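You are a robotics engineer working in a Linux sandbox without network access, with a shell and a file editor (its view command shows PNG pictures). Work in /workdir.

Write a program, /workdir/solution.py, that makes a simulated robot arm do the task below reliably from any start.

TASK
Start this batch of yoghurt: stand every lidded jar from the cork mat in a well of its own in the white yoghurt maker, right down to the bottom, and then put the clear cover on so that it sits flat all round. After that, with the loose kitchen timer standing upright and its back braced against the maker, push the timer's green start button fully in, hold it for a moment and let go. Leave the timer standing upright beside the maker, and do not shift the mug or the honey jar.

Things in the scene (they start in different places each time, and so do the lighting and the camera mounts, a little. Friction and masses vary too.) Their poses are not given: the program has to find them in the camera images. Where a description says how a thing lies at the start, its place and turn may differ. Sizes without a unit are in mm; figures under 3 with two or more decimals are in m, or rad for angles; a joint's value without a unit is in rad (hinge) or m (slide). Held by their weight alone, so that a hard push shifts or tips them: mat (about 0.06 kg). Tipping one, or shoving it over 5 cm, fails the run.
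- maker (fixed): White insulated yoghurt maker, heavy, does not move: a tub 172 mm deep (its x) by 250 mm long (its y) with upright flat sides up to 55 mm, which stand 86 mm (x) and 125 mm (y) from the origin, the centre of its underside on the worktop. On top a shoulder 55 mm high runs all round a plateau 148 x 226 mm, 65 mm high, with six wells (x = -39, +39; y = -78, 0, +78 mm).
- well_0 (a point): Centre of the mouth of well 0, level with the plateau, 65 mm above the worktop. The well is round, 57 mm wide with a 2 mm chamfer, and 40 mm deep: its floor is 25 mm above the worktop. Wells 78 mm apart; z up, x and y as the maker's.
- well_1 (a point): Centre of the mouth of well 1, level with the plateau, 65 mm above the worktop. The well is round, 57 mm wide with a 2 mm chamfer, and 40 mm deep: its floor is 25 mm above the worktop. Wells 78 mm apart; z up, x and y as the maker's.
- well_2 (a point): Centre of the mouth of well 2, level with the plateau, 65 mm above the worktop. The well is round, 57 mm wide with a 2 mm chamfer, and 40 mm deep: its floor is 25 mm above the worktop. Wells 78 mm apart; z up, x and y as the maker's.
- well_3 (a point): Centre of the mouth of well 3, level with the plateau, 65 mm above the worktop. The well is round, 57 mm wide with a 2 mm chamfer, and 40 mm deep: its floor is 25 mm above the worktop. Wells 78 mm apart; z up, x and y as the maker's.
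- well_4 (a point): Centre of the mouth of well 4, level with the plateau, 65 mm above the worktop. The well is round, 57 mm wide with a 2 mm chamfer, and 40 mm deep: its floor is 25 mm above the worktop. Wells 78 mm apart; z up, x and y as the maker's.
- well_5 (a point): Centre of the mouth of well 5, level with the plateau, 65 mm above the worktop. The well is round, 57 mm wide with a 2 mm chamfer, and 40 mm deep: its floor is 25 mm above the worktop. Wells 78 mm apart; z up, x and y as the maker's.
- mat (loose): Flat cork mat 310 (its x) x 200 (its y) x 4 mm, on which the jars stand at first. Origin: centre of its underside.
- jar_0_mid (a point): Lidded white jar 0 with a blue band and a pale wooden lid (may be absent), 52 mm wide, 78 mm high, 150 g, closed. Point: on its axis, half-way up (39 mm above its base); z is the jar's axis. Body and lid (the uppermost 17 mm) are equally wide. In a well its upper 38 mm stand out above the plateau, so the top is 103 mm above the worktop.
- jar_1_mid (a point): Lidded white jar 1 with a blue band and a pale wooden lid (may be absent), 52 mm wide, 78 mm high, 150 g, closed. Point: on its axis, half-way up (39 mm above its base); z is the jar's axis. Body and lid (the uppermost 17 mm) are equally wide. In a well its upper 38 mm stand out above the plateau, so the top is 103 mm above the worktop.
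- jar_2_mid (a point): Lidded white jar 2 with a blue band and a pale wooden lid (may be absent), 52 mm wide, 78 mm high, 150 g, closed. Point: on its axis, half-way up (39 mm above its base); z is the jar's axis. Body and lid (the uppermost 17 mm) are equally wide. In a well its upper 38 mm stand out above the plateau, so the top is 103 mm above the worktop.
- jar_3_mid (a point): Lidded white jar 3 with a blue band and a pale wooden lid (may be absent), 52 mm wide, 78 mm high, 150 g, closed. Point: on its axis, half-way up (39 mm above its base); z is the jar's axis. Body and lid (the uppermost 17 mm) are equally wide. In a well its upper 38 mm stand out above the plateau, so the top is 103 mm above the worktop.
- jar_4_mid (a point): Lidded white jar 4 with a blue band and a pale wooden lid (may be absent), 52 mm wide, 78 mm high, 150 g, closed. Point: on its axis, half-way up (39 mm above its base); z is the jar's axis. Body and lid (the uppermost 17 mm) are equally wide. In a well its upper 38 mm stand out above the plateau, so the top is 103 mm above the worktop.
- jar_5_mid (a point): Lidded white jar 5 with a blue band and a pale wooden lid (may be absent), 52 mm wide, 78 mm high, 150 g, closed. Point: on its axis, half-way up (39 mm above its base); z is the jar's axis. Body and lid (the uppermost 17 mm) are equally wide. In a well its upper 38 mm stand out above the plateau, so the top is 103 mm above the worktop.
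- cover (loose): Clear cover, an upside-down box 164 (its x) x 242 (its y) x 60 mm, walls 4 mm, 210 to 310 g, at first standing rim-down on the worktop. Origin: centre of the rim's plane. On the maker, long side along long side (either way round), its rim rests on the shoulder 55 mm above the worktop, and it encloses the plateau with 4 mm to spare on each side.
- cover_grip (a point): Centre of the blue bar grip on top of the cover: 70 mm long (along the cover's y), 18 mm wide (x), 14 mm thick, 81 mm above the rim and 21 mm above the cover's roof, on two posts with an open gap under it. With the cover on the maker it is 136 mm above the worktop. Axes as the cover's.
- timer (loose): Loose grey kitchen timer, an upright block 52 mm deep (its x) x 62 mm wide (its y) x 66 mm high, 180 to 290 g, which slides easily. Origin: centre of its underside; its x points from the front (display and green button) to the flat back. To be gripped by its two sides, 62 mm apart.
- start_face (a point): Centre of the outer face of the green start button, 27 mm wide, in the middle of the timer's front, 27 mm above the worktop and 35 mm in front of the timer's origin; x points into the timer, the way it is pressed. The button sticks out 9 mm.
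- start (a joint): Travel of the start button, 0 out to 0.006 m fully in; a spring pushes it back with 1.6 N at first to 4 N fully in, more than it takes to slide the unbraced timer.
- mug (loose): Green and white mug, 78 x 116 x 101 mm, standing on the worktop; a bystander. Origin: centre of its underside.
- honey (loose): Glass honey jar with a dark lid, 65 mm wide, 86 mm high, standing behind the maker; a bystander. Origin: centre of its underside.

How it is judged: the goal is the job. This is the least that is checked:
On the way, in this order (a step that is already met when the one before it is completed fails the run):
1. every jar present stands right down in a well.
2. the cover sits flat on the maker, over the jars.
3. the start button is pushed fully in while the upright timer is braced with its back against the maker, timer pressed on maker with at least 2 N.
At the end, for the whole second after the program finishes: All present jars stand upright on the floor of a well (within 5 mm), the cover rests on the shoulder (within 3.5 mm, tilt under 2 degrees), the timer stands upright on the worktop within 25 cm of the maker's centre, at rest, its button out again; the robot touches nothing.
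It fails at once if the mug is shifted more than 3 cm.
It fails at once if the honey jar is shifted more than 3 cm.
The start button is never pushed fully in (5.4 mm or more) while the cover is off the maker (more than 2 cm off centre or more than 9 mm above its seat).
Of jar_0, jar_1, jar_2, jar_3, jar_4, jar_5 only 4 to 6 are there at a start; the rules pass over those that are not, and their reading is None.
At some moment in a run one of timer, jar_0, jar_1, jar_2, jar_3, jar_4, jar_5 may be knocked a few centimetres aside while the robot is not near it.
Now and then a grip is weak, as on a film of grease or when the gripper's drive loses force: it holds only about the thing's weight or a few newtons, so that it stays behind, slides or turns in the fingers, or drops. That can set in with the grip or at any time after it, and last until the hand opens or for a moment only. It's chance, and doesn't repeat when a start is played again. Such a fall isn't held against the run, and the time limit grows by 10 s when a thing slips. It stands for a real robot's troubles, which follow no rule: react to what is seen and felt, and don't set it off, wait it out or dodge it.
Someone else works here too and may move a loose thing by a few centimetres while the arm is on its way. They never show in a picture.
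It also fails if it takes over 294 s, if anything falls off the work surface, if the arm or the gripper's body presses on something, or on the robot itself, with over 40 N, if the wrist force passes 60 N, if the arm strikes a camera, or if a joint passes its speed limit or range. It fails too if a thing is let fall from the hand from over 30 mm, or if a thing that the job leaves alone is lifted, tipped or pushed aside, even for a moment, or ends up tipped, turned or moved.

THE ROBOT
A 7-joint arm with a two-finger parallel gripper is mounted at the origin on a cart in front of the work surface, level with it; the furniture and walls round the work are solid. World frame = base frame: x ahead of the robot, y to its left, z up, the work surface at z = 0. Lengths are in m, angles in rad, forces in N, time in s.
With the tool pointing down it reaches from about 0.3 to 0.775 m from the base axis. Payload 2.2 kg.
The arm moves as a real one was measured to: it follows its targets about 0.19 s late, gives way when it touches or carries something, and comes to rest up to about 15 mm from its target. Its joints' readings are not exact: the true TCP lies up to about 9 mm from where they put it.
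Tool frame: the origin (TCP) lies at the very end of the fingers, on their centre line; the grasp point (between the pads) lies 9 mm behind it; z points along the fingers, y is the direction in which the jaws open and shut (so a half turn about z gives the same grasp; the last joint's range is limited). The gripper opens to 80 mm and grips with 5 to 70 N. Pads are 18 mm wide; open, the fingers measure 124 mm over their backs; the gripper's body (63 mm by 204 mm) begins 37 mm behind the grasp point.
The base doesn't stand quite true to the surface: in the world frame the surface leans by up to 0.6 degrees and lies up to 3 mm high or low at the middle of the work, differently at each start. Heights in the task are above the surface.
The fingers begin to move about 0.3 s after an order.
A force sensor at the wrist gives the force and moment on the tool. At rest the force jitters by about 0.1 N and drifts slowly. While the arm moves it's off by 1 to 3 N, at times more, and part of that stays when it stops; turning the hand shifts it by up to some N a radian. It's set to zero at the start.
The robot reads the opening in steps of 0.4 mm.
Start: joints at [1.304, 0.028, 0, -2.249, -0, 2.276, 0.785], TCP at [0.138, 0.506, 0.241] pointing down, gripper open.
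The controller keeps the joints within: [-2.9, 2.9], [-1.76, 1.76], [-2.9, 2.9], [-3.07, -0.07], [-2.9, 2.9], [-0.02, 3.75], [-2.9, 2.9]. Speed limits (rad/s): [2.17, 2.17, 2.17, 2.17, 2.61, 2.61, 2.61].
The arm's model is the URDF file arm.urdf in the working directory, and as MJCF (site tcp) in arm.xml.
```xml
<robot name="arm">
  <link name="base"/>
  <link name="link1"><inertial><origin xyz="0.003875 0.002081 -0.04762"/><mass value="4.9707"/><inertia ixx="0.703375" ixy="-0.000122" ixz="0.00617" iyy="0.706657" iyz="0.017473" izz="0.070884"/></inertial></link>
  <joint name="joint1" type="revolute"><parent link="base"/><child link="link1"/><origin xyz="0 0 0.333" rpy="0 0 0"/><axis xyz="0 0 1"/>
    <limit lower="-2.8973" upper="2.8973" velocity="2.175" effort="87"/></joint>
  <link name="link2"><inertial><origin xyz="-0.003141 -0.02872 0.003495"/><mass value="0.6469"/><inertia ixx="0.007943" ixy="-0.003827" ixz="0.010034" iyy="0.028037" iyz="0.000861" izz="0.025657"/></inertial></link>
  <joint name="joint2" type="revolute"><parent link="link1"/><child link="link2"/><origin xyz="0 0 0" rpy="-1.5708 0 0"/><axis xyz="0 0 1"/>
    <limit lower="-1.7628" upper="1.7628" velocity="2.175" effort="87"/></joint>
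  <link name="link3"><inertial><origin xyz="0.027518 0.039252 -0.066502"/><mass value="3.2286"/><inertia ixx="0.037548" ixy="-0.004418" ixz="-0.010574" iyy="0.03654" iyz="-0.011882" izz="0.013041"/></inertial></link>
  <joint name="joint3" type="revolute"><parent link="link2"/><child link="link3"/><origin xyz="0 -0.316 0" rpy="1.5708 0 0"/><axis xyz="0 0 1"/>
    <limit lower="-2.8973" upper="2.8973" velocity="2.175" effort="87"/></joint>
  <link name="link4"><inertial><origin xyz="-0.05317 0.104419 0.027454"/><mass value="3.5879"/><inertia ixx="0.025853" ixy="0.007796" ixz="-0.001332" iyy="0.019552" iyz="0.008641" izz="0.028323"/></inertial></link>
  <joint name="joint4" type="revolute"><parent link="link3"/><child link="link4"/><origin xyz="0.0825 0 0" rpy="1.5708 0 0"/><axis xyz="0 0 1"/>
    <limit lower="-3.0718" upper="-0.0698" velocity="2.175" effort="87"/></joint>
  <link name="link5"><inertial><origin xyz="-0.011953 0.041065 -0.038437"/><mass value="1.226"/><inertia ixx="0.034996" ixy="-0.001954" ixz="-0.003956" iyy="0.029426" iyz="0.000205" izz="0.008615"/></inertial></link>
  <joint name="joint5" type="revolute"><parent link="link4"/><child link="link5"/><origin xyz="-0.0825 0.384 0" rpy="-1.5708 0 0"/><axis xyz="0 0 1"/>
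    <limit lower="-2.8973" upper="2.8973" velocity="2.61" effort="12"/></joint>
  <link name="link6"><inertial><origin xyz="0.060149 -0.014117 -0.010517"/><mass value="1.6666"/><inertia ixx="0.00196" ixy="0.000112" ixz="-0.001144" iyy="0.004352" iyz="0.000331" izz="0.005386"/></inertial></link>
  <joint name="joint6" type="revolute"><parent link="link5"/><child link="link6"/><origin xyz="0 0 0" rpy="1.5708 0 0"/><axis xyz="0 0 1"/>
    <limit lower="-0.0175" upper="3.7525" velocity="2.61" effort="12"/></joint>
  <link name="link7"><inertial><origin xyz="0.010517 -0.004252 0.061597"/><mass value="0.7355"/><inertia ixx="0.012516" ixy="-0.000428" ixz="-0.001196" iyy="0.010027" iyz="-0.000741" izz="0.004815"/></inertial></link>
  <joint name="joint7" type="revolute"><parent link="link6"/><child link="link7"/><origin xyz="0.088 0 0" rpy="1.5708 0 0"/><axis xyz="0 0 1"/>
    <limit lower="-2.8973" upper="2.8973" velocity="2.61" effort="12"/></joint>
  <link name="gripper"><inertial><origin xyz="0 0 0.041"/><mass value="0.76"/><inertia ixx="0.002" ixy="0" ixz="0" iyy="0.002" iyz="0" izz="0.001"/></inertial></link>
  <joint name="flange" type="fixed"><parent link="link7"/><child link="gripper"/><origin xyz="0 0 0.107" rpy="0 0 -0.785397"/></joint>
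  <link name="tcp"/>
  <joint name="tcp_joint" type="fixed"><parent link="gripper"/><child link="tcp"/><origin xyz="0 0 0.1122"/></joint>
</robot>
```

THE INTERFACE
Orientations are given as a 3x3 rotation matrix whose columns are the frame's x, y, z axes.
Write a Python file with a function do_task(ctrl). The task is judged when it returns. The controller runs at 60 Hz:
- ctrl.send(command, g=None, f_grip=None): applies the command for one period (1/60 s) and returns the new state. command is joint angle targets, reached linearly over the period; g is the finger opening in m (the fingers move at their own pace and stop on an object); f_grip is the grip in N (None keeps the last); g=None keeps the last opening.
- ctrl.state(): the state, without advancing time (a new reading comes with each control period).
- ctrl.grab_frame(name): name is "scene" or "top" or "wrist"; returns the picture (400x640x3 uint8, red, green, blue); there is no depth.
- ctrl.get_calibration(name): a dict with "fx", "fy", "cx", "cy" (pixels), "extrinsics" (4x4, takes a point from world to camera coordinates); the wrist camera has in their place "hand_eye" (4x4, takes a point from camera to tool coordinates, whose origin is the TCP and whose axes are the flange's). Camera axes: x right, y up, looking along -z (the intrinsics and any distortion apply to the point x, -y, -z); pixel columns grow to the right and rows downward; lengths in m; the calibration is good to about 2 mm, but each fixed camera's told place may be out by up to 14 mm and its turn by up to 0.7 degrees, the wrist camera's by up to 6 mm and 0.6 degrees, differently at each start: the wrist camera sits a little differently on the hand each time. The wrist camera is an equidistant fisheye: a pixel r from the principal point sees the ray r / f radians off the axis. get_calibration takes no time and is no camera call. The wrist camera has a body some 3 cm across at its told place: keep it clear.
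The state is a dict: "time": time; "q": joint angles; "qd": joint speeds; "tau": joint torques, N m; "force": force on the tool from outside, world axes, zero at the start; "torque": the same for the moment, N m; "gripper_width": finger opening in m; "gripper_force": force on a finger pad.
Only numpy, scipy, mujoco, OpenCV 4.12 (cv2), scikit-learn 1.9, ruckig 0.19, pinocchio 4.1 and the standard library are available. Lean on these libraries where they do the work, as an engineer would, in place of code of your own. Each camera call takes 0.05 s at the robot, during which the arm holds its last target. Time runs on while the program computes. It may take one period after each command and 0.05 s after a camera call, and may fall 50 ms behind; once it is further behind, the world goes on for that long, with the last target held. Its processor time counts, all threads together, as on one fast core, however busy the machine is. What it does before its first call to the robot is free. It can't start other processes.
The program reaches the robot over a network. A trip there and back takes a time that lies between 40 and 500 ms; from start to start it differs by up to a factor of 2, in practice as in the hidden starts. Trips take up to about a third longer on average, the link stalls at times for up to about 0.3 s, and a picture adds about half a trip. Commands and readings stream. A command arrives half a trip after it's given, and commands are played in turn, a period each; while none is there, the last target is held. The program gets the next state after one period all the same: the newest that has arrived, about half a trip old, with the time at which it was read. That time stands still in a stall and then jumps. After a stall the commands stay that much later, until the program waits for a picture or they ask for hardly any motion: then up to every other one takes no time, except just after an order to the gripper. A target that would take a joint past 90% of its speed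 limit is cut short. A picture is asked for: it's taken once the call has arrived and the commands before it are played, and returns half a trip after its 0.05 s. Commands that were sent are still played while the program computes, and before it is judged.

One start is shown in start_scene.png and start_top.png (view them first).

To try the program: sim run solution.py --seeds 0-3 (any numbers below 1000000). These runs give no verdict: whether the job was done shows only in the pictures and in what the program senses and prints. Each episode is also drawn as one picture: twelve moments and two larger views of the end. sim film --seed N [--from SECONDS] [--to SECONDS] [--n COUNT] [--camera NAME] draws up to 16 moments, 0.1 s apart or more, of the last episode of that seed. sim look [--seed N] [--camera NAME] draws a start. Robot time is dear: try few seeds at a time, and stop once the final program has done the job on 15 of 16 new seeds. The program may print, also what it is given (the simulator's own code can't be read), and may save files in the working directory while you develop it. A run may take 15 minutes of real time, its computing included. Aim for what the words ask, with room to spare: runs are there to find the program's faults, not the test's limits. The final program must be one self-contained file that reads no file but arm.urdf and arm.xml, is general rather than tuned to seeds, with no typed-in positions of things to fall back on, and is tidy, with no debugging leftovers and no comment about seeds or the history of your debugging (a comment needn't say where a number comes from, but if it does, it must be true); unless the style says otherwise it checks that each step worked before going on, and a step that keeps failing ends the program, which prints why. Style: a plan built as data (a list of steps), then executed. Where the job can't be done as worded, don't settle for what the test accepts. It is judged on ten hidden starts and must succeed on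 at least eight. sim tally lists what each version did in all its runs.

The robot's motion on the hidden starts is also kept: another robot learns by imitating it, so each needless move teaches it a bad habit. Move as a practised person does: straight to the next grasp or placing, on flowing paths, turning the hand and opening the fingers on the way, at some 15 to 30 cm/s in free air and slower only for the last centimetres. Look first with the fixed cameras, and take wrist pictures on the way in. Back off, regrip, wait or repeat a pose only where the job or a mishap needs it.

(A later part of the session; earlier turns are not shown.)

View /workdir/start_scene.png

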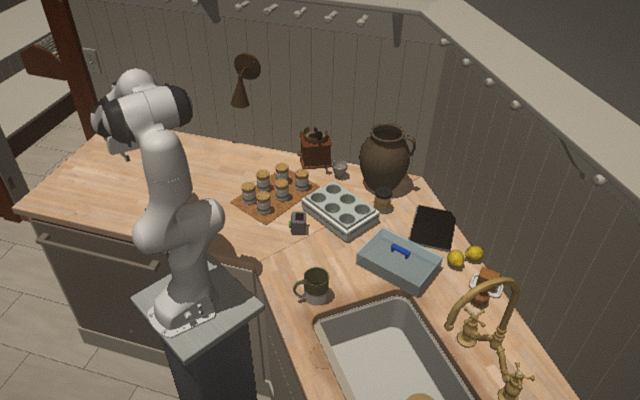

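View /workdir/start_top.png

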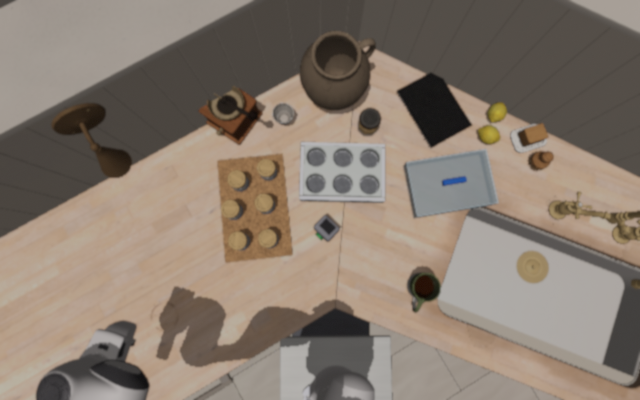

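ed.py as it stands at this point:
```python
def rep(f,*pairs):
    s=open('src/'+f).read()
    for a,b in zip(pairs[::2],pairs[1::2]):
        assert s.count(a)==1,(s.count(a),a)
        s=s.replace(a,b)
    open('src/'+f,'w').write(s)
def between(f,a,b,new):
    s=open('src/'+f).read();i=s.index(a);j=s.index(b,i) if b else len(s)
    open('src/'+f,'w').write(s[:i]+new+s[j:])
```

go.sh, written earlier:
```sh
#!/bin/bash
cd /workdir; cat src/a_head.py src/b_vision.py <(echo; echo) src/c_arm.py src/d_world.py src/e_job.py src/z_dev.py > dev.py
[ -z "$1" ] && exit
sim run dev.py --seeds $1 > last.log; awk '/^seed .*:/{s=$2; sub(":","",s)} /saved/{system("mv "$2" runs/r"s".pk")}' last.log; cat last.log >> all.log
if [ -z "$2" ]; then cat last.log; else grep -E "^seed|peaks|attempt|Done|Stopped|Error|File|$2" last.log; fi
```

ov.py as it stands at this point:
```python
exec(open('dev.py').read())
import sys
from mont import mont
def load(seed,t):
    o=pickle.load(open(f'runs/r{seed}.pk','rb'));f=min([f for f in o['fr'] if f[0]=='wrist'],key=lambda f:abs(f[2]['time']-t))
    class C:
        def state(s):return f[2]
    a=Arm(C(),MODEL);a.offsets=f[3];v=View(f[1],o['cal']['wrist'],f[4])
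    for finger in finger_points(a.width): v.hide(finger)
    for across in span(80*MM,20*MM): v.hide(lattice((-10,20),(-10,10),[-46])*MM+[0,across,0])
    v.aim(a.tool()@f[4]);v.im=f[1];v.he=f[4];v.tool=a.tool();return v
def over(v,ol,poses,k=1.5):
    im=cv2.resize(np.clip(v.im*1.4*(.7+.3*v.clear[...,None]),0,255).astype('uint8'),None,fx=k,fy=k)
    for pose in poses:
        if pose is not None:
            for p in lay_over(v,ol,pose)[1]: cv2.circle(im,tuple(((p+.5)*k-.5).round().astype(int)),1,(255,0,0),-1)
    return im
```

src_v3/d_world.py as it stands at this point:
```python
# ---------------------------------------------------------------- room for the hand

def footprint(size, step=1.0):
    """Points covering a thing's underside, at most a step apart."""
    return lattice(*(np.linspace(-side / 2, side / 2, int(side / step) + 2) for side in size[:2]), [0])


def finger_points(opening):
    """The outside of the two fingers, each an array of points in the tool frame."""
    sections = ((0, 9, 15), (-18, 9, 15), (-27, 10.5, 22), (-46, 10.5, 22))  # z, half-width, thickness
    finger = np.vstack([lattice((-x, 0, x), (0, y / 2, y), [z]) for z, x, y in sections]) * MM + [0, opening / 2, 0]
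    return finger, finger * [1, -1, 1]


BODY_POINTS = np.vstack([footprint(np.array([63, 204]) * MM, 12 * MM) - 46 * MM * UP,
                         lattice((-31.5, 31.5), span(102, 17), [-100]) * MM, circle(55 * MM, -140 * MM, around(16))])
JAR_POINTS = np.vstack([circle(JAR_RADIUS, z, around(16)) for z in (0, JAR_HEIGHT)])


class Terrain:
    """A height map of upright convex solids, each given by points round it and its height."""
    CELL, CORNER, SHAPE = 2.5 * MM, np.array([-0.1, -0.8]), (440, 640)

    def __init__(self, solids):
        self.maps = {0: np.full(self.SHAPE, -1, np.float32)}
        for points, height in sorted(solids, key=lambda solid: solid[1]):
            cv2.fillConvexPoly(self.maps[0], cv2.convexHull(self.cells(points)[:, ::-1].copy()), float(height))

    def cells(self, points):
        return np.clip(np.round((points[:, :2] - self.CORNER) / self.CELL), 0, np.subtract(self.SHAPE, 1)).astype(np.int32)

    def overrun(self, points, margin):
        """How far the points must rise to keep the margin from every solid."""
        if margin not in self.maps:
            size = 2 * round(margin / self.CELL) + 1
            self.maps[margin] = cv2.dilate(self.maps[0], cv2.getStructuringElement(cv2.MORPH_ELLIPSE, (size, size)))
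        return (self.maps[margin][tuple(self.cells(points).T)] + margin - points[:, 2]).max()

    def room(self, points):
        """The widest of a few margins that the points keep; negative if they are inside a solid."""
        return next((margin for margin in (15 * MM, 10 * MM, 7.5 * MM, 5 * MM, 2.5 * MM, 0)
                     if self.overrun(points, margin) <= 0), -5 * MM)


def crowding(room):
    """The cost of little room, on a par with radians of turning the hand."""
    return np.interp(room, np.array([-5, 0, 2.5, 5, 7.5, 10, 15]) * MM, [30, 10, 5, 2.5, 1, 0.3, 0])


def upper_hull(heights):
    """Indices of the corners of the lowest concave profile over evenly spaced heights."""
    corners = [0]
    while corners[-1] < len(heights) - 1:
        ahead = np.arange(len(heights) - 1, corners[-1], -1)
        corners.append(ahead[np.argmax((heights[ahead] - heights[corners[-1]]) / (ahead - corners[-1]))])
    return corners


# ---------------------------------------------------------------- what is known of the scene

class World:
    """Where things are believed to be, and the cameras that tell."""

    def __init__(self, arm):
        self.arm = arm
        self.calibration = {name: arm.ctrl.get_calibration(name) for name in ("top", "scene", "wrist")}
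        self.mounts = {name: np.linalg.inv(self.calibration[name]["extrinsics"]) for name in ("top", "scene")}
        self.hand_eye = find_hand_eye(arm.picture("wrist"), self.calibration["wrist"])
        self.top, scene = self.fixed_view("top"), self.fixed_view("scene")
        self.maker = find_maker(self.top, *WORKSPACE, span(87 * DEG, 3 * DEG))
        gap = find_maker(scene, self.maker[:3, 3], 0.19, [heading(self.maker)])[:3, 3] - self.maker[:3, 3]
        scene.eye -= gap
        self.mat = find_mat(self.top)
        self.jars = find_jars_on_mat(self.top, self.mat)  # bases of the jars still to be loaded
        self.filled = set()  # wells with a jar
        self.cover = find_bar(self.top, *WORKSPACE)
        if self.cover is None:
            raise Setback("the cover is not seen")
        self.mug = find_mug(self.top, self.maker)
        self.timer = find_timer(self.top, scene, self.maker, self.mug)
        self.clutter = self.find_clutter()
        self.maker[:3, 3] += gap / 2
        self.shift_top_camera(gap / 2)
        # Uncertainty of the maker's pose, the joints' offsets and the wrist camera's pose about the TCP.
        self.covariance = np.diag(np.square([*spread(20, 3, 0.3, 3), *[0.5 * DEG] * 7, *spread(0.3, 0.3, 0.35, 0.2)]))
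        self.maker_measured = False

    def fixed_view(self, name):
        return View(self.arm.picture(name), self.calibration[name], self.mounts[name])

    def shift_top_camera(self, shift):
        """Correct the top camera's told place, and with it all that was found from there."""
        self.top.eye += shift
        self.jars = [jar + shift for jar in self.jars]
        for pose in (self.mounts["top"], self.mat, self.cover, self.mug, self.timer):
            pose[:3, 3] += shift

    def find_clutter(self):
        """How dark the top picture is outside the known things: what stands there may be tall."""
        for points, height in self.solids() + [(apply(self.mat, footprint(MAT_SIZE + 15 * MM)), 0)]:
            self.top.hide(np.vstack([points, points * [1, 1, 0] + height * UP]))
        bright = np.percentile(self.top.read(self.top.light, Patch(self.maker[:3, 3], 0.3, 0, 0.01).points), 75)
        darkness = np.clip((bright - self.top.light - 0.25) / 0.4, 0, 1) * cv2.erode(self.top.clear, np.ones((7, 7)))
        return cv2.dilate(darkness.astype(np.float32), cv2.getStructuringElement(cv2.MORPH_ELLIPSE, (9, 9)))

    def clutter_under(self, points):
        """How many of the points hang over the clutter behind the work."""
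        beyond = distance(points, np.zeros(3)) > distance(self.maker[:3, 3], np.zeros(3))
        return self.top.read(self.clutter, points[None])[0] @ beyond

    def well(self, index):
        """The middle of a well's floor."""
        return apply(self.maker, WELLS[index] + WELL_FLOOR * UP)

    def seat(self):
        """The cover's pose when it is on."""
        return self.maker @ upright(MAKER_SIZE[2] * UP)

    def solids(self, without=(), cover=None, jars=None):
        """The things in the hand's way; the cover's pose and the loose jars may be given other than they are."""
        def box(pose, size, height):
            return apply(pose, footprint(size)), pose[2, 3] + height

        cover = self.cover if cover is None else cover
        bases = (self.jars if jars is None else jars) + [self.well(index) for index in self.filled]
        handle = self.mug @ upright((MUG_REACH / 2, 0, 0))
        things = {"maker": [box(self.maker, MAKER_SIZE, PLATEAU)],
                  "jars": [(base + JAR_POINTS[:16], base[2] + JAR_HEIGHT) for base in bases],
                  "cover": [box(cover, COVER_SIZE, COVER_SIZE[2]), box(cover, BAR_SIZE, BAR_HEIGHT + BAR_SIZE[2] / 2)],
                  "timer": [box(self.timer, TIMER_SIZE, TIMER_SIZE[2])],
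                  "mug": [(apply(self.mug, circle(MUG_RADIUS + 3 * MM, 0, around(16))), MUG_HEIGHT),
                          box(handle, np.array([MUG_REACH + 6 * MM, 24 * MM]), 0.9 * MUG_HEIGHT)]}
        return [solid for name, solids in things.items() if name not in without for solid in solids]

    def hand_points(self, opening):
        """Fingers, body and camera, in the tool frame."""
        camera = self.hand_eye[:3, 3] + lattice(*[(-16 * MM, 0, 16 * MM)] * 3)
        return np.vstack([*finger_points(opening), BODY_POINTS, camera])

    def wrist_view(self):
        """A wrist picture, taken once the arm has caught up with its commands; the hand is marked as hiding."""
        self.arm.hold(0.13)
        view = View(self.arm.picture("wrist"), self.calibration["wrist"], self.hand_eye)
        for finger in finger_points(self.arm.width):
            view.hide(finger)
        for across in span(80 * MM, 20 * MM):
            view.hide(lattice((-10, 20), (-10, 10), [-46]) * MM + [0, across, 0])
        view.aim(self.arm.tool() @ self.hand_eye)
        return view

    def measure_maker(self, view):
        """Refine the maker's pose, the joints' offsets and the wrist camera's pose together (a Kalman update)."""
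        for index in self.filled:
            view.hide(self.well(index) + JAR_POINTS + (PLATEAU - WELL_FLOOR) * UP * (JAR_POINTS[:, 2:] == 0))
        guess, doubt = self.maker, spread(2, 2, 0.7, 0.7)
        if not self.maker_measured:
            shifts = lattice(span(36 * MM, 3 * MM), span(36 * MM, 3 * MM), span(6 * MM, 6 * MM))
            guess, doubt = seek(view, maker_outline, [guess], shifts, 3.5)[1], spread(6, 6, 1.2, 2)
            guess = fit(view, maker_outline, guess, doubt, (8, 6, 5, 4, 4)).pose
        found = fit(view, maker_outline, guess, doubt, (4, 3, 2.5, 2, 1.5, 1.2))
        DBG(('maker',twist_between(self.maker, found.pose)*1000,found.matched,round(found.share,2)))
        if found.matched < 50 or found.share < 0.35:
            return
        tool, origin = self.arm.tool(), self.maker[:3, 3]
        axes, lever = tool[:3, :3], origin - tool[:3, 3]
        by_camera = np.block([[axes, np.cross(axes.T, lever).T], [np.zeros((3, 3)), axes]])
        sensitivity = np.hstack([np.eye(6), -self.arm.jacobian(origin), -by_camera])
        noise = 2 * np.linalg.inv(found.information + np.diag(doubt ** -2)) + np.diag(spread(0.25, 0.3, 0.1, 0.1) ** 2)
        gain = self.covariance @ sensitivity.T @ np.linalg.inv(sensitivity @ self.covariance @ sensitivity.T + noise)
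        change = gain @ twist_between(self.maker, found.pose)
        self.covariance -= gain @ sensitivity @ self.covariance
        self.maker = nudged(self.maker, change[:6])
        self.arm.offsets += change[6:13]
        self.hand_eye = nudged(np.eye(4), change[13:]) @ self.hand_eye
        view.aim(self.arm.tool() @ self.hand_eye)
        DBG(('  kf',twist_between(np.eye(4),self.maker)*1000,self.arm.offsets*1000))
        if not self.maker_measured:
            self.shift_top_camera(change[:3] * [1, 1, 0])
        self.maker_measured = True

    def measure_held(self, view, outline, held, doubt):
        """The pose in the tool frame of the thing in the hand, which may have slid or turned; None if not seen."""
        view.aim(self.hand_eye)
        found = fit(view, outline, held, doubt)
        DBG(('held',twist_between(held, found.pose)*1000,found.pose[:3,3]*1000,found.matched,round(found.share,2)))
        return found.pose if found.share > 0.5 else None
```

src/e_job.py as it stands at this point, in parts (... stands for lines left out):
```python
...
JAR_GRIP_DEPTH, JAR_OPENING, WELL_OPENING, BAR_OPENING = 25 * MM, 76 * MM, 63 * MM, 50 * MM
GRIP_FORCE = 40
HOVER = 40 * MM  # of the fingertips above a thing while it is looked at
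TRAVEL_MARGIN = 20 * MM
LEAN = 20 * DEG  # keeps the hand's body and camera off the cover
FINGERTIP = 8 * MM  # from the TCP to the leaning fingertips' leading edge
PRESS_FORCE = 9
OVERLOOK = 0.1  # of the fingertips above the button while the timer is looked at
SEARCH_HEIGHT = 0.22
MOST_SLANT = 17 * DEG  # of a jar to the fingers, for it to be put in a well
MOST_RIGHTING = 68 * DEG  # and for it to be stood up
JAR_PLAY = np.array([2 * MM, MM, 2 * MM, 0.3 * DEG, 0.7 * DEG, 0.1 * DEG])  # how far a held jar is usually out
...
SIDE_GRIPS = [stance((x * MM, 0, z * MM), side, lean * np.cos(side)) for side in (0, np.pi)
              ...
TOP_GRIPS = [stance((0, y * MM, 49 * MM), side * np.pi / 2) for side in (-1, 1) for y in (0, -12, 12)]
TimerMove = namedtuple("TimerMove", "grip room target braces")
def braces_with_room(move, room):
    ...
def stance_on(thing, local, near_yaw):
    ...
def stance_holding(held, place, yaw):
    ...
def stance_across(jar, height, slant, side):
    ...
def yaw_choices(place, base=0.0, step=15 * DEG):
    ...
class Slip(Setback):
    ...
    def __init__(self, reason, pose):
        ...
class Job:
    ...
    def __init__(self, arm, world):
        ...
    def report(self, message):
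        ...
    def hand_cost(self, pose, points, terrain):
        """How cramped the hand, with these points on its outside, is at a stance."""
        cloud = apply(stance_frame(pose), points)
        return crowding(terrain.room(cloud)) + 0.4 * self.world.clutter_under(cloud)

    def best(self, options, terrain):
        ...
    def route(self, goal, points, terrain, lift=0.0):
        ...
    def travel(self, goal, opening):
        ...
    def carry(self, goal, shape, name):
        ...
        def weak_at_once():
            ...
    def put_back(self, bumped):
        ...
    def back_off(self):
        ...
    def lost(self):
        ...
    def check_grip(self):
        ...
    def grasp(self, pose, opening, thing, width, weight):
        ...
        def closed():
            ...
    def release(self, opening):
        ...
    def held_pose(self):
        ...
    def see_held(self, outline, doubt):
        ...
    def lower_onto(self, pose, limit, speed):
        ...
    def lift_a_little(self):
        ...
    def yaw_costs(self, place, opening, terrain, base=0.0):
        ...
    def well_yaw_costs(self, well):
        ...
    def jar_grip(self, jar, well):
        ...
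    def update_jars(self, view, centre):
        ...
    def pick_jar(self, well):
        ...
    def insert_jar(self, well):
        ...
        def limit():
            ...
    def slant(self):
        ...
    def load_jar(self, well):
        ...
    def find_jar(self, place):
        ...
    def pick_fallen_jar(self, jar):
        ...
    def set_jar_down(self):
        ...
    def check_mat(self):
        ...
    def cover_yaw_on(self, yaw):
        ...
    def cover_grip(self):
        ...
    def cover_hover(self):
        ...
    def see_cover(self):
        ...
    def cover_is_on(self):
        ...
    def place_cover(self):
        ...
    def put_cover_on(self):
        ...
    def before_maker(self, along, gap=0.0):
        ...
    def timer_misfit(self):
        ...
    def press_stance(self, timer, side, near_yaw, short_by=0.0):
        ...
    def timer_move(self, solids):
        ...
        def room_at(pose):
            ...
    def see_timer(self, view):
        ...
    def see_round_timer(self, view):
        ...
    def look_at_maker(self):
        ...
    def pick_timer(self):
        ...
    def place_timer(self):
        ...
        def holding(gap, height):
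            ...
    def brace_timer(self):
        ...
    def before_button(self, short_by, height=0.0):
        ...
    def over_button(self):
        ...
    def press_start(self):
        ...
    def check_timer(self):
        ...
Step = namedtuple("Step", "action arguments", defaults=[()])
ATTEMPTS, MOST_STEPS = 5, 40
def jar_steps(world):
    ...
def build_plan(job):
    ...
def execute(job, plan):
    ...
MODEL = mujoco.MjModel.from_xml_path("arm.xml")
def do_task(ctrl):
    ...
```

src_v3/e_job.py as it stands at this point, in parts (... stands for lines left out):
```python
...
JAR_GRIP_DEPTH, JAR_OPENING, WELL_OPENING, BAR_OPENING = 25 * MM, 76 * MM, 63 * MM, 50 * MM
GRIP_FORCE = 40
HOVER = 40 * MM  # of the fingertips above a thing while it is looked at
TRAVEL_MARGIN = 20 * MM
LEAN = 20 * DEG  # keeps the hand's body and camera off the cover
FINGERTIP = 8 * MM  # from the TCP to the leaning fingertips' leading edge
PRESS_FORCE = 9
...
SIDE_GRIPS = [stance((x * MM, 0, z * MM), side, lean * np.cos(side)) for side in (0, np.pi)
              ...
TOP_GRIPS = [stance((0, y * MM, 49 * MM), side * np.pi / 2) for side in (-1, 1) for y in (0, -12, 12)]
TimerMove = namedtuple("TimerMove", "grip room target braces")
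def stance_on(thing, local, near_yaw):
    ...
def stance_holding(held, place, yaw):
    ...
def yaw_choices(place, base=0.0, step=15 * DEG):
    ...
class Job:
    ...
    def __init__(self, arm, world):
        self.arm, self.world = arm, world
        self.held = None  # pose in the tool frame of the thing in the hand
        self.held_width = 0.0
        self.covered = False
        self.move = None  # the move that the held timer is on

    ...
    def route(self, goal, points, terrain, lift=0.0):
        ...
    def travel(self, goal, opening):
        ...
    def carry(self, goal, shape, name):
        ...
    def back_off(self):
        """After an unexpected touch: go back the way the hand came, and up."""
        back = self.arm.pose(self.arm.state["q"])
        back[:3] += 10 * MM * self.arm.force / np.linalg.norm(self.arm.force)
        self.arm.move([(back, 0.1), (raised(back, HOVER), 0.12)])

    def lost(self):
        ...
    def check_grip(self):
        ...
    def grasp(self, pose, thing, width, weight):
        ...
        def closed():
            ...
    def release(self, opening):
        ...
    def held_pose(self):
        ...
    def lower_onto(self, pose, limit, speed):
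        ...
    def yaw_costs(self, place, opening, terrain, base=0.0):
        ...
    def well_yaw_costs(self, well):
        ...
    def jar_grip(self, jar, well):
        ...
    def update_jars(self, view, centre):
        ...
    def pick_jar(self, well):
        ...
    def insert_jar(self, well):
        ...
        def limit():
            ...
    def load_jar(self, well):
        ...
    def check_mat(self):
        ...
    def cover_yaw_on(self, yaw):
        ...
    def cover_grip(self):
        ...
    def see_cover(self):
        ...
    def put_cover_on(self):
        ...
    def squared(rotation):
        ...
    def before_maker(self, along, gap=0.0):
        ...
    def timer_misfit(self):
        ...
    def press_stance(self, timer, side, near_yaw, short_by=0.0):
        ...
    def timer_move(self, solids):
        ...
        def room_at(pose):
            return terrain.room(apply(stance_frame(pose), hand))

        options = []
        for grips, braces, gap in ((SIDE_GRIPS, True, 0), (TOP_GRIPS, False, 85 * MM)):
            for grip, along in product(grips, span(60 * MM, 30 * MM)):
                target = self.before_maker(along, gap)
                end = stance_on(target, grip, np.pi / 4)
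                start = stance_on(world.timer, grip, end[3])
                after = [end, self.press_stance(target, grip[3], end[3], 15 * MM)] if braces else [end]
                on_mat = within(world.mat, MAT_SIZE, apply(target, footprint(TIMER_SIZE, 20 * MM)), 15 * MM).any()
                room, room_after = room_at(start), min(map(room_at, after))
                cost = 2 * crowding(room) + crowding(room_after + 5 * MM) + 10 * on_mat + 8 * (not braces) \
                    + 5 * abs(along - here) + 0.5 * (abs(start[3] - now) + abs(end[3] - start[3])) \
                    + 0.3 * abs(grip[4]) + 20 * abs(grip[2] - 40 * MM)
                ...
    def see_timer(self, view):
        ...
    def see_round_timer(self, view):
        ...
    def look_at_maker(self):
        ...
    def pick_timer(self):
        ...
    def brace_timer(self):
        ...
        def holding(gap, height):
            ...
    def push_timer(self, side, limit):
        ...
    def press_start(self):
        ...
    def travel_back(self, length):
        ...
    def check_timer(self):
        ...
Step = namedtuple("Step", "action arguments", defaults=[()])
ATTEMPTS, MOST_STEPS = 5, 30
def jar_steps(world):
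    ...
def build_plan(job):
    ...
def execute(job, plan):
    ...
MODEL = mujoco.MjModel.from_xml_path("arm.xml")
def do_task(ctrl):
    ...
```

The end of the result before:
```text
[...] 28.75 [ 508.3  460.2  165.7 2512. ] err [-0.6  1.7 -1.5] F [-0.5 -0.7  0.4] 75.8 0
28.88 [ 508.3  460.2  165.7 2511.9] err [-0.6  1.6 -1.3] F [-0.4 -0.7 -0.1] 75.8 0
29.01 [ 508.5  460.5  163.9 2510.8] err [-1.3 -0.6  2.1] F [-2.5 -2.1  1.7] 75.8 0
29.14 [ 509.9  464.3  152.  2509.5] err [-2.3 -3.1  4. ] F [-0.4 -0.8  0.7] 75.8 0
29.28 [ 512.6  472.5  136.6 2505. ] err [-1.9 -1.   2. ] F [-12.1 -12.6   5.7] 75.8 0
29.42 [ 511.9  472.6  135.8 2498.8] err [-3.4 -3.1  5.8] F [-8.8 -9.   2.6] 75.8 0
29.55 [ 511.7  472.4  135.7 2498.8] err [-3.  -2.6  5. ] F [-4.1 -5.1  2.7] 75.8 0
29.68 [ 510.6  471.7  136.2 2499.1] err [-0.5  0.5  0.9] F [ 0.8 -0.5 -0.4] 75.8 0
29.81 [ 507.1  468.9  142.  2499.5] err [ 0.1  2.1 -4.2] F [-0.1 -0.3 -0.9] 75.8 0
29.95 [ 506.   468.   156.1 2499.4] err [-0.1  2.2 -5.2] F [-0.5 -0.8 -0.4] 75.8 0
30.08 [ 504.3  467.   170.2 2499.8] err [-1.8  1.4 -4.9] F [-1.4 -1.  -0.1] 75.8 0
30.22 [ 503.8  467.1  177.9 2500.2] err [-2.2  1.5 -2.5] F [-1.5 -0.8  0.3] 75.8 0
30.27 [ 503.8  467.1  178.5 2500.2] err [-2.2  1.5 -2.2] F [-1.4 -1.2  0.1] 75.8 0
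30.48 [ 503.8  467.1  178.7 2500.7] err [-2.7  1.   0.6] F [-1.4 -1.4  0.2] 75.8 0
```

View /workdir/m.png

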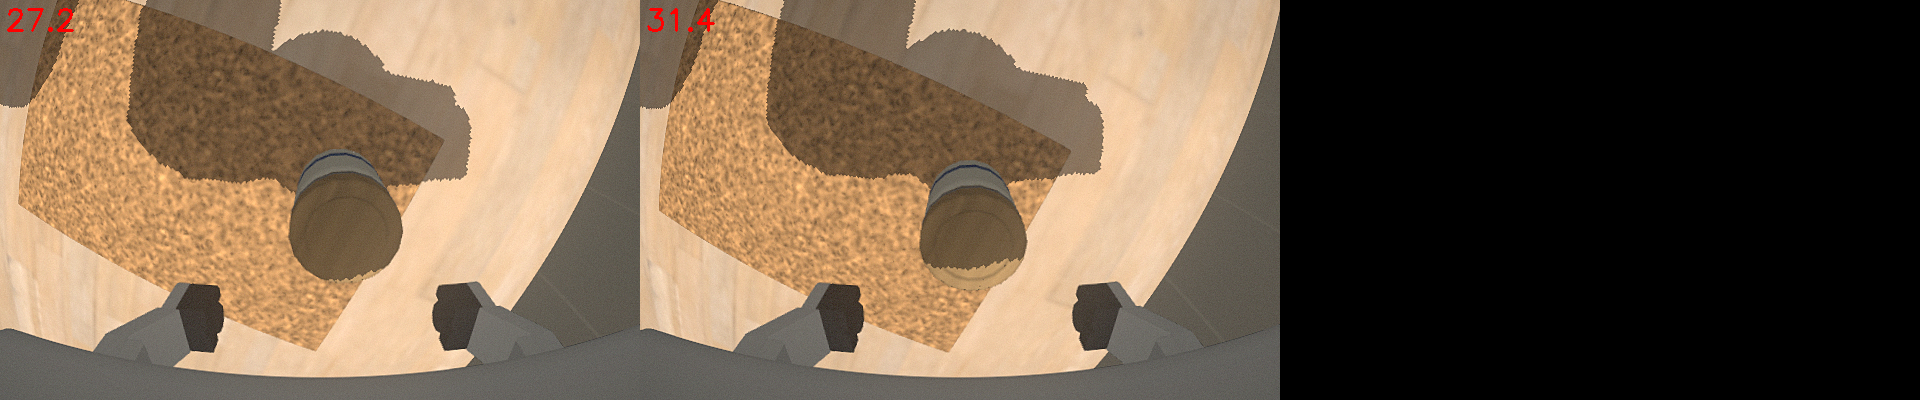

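```bash
cd /workdir && cat > t12.py <<'E'
exec(open('ov.py').read())
def world(seed):
    o=pickle.load(open(f'runs/r{seed}.pk','rb'));fr={f[0]:f for f in o['fr'][:3]}
    class C:
        def state(s):return fr['wrist'][2]
        def get_calibration(s,n):return o['cal'][n]
        def grab_frame(s,n):return fr[n][1]
    a=Arm(C(),MODEL);return a,World(a),fr,o
if __name__=='__main__':
  a,w,fr,o=world(53);print(w.top.eye,w.jars)
  j=max(w.jars,key=lambda j:j[1])
  im=fr['top'][1].copy();im[...,0]=np.maximum(im[...,0],w.clutter*160);im=cv2.resize(im,None,fx=2,fy=2)
  H=w.hand_points(.076)
  for yaw in np.arange(0,180,15)*DEG: print(round(yaw/DEG),[round(w.clutter_under(apply(stance_frame(stance(j+[0,0,z],yaw)),H))) for z in (.053,.118)])
  for p in w.top.project(apply(stance_frame(stance(j+[0,0,.118],2.5)),H)): cv2.circle(im,tuple((p*2).astype(int)),1,(0,255,0),-1)
  mont([im,cv2.resize(fr['scene'][1],None,fx=2,fy=2)],cols=1)
E
python t12.py
```

View /workdir/m.png

```text
[0.3 0.  1.4] [array([0.5, 0.5, 0. ]), array([0.5, 0.4, 0. ]), array([0.4, 0.4, 0. ]), array([0.4, 0.3, 0. ])]
0 [0, 0]
15 [0, 1]
30 [0, 3]
45 [0, 2]
60 [0, 1]
75 [0, 1]
90 [0, 1]
105 [0, 2]
120 [0, 3]
135 [0, 1]
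150 [0, 2]
165 [0, 1]
```

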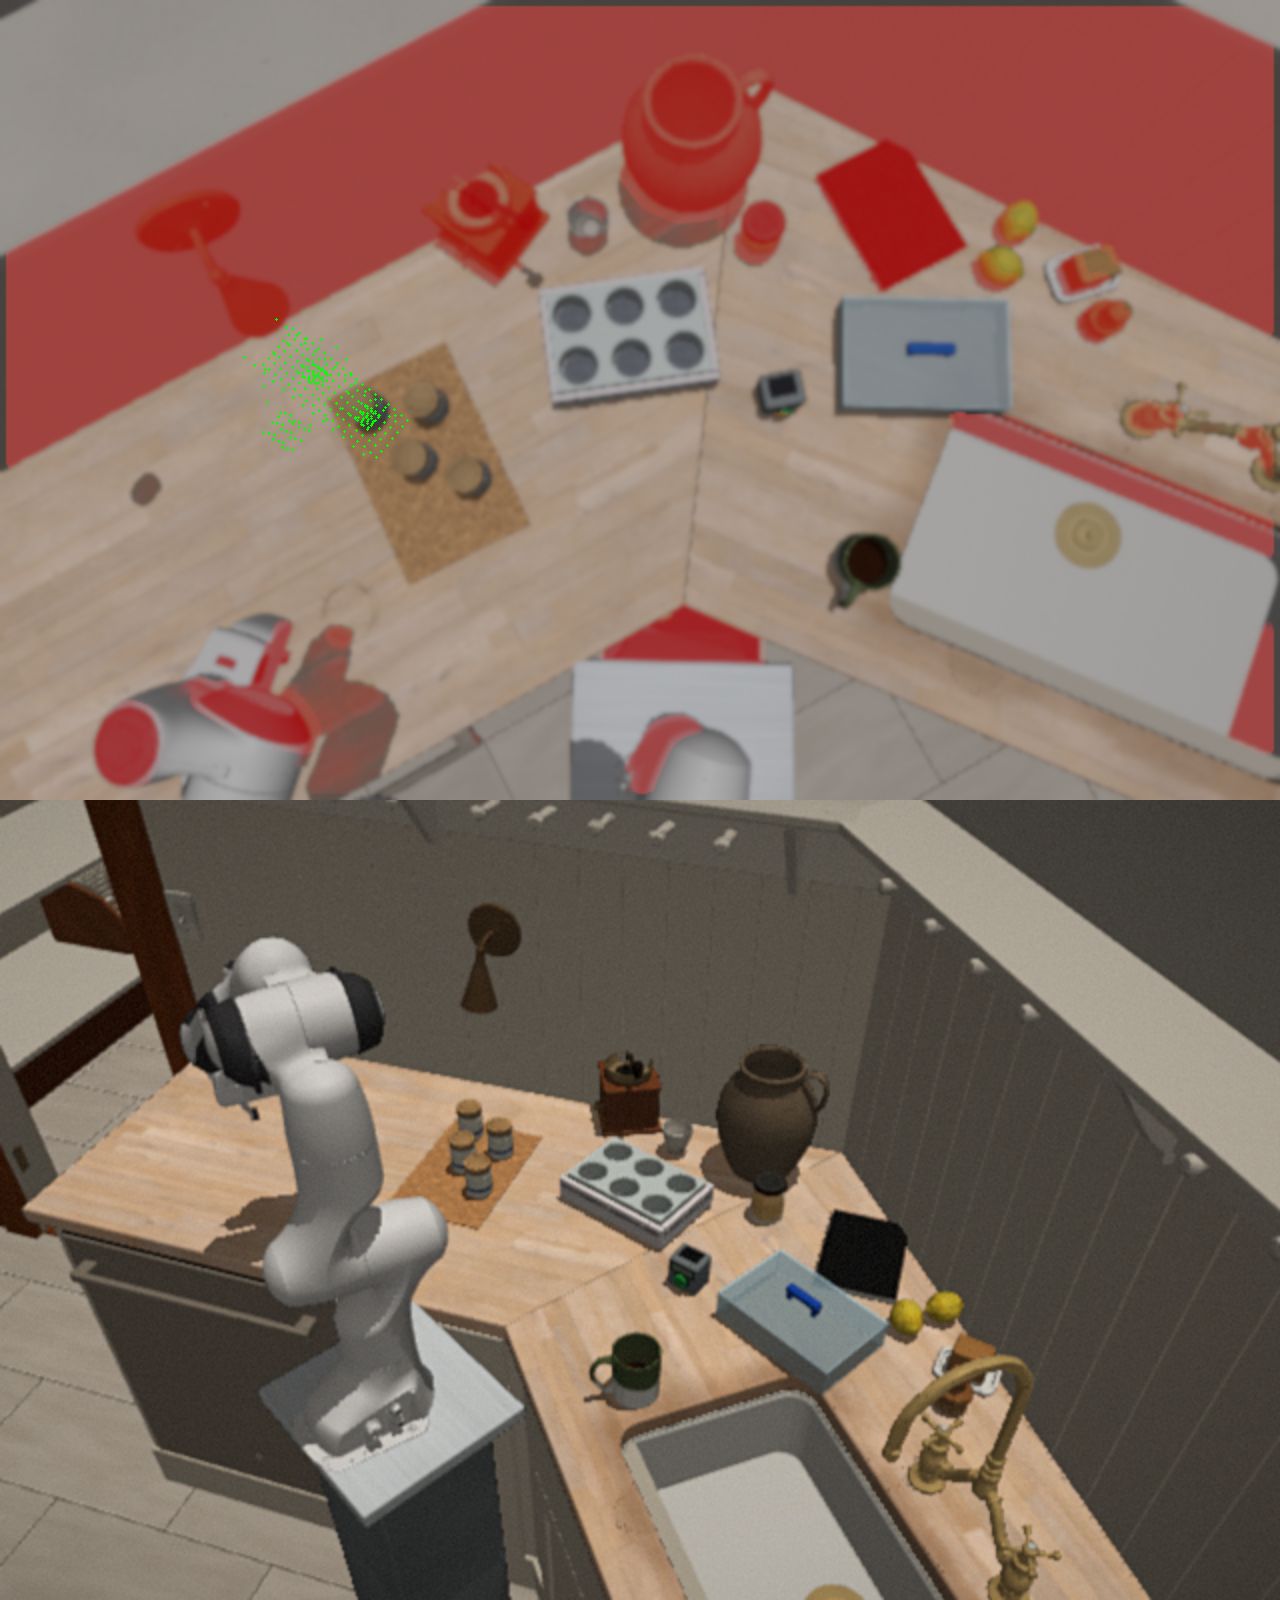

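```bash
cd /workdir && cat > t13.py <<'E'
__name__='x';exec(open('t12.py').read())
a,w,fr,o=world(53)
top=w.top;sc=w.fixed_view('scene')
def ray(v,p):
    d=v.axes@np.r_[(np.array(p)/2-v.centre)/v.focal,1];return v.eye,d/np.linalg.norm(d)
def tri(p,q):
    (e1,d1),(e2,d2)=ray(top,p),ray(sc,q);t=np.linalg.lstsq(np.c_[d1,-d2],e2-e1,rcond=None)[0];print((e1+t[0]*d1)*1000,(e2+t[1]*d2)*1000)
tri((256,305),(479,203));tri((218,272),(482,150));tri((188,220),(494,128));tri((495,195),(628,268));tri((693,100),(773,265))
L=o['log']
for l in L:
    s=l[1]
    if 26.8<s['time']<30.5 and np.linalg.norm(s['force'])>8 and int(s['time']*60)%6==0:
        f,t=s['force'],s['torque'];print(round(s['time'],2),a.tool(s['q'])[:3,3]*1000,f,t*1000,np.cross(f,t)/(f@f)*1000)
E
python t13.py; grep -n geom arm.xml | head
```

```text
[609.5 549.8 270.6] [603.8 554.1 271.3]
[619.  539.9 389.3] [615.3 542.7 389.8]
[673.2 569.9 407.4] [669.2 572.9 407.8]
[794.4 278.2 170. ] [776.  292.  166.2]
[892.3   8.6 262. ] [889.8  10.6 260.8]
27.0 [516.9 464.4 130.2] [ -7.6 -10.5   3.3] [-816.9  535.6 -323.4] [  9.2 -28.8 -70.9]
27.3 [515.4 465.3 130.2] [ -5.4 -10.2   2.5] [-777.9  275.5 -385.4] [ 23.2 -29.  -67.4]
27.4 [515.3 465.4 130.2] [ -5.2 -10.1   2.4] [-769.4  272.1 -371.6] [ 22.9 -28.3 -68.2]
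27.5 [515.3 465.3 130.1] [ -7.1 -11.4   4.9] [-758.1  267.4 -346.6] [ 12.9 -30.3 -51.7]
27.6 [515.3 465.7 128.6] [-11.4 -15.4   8.7] [-937.4  477.1 -370.4] [  3.5 -27.9 -45. ]
27.61 [515.2 465.8 128.3] [-11.6 -15.3   8.2] [-936.7  483.4 -371.9] [  4.  -27.4 -45.7]
29.3 [512.4 472.6 136.4] [ -9.8 -11.    4.5] [-667.4  503.3 -311.4] [  5.  -25.3 -51.7]
29.4 [511.9 472.6 135.8] [-8.9 -8.9  2.4] [-731.1  647.3 -165.4] [ -0.5 -19.6 -74.5]
29.5 [511.8 472.5 135.7] [-8.4 -8.8  3.9] [-615.8  494.9 -163.1] [ -3.  -23.1 -59. ]
```

```bash
cd /workdir && python - <<'E'
from ed import *
rep('d_world.py','''lattice((-31.5, 31.5), span(102, 17), [-100]) * MM, circle''','''lattice((-31.5, 31.5), span(102, 17), (-85, -125)) * MM, circle''',
'''JAR_POINTS =''','''HEADROOM_POINTS = footprint(np.array([90, 250]) * MM, 20 * MM) - 0.19 * UP  # over the body, and where it is when hovering
JAR_POINTS =''')
rep('e_job.py','''        cloud = apply(stance_frame(pose), points)
        return crowding(terrain.room(cloud)) + 0.4 * self.world.clutter_under(cloud)
''','''        tool = stance_frame(pose)
        cloud = apply(tool, points)
        clutter = self.world.clutter_under(np.vstack([cloud, apply(tool, HEADROOM_POINTS)]))
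        return crowding(terrain.room(cloud)) + 0.3 * clutter + self.bump_cost(pose)

    def bump_cost(self, pose):
        """A cost for stances like those in which the hand has touched something unforeseen."""
        return sum(6 * np.cos(pose[3] - bump[3]) ** 4 for bump in self.bumps if distance(pose[:3], bump[:3]) < 50 * MM)
''',
'''        back[:3] += 10''','''        self.bumps.append(back.copy())
        back[:3] += 10''',
'''        self.covered = False
''','''        self.bumps = []
        self.covered = False
''',
'''+ 0.3 * abs(grip[4]) + 20 * abs(grip[2] - 40 * MM)''','''+ 0.3 * abs(grip[4]) + 20 * abs(grip[2] - 40 * MM) + self.bump_cost(start)''')
E
./go.sh; cat > t13.py <<'E'
__name__='x';exec(open('t12.py').read())
np.set_printoptions(precision=0)
for s in (53,50,56,51,41):
  a,w,fr,o=world(s);J=Job(a,w)
  j=max(w.jars,key=lambda j:np.hypot(*j[:2]));print(s,j*1000)
  print(np.array([J.hand_cost(stance(j+[0,0,.053],yaw),w.hand_points(.076),Terrain([])) for yaw in np.arange(0,180,15)*DEG]))
  for k in (3,4,5,2): print(' well',k,np.array([J.hand_cost(stance(w.well(k)+[0,0,.053],yaw+heading(w.maker)),w.hand_points(.063),Terrain([])) for yaw in np.arange(0,180,15)*DEG]))
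E
python t13.py
```

```text
53 [516. 481.   4.]
[1. 0. 0. 0. 1. 2. 4. 5. 6. 5. 4. 3.]
 well 3 [19. 21. 22. 22. 22. 24. 24. 20. 16. 13. 11. 11.]
 well 4 [10. 14. 17. 17. 15. 14. 13. 11. 12. 10.  9.  7.]
 well 5 [13. 12. 15. 17. 18. 18. 16. 17. 20. 20. 17. 14.]
 well 2 [0. 0. 0. 1. 1. 2. 3. 3. 3. 3. 2. 0.]
50 [575. 329.   4.]
[0. 1. 2. 6. 8. 7. 7. 5. 4. 4. 5. 4.]
 well 3 [21. 22. 26. 30. 32. 29. 24. 20. 15. 13. 14. 15.]
 well 4 [6. 7. 8. 9. 5. 5. 5. 6. 7. 6. 6. 5.]
 well 5 [ 6.  3.  2.  5.  8. 10. 13. 13. 11.  7.  5.  4.]
 well 2 [0. 0. 0. 0. 1. 1. 1. 1. 0. 0. 0. 0.]
56 [599. 214.   4.]
[0. 0. 0. 1. 1. 2. 4. 5. 5. 4. 2. 1.]
 well 3 [25. 28. 27. 25. 23. 23. 24. 27. 26. 23. 19. 19.]
 well 4 [12. 15. 19. 22. 25. 22. 19. 16. 14. 13. 11. 10.]
 well 5 [10. 11. 11. 13. 13. 15. 15. 14. 11. 10.  8.  8.]
 well 2 [0. 0. 1. 1. 2. 1. 1. 2. 1. 1. 1. 0.]
51 [499. 396.   4.]
[0. 0. 0. 0. 0. 0. 0. 1. 1. 1. 0. 0.]
 well 3 [ 6.  9. 12. 14. 14. 13. 11.  8.  9.  9.  7.  6.]
 well 4 [ 8.  8.  6.  7.  9. 12. 15. 14. 11.  8.  5.  3.]
 well 5 [ 8.  8. 10. 14. 14. 13. 10. 10.  9.  9.  9.  8.]
 well 2 [0. 0. 0. 0. 1. 1. 2. 2. 2. 2. 1. 0.]
41 [591. 274.   4.]
[1. 1. 2. 3. 7. 9. 9. 8. 5. 2. 1. 0.]
 well 3 [29. 28. 30. 31. 32. 33. 30. 26. 24. 24. 22. 22.]
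 well 4 [21. 22. 23. 24. 22. 20. 25. 26. 23. 19. 15. 13.]
 well 5 [13. 13. 14. 18. 22. 22. 20. 15. 12.  8.  6.  7.]
 well 2 [0. 0. 0. 1. 2. 3. 3. 2. 1. 0. 0. 0.]
```

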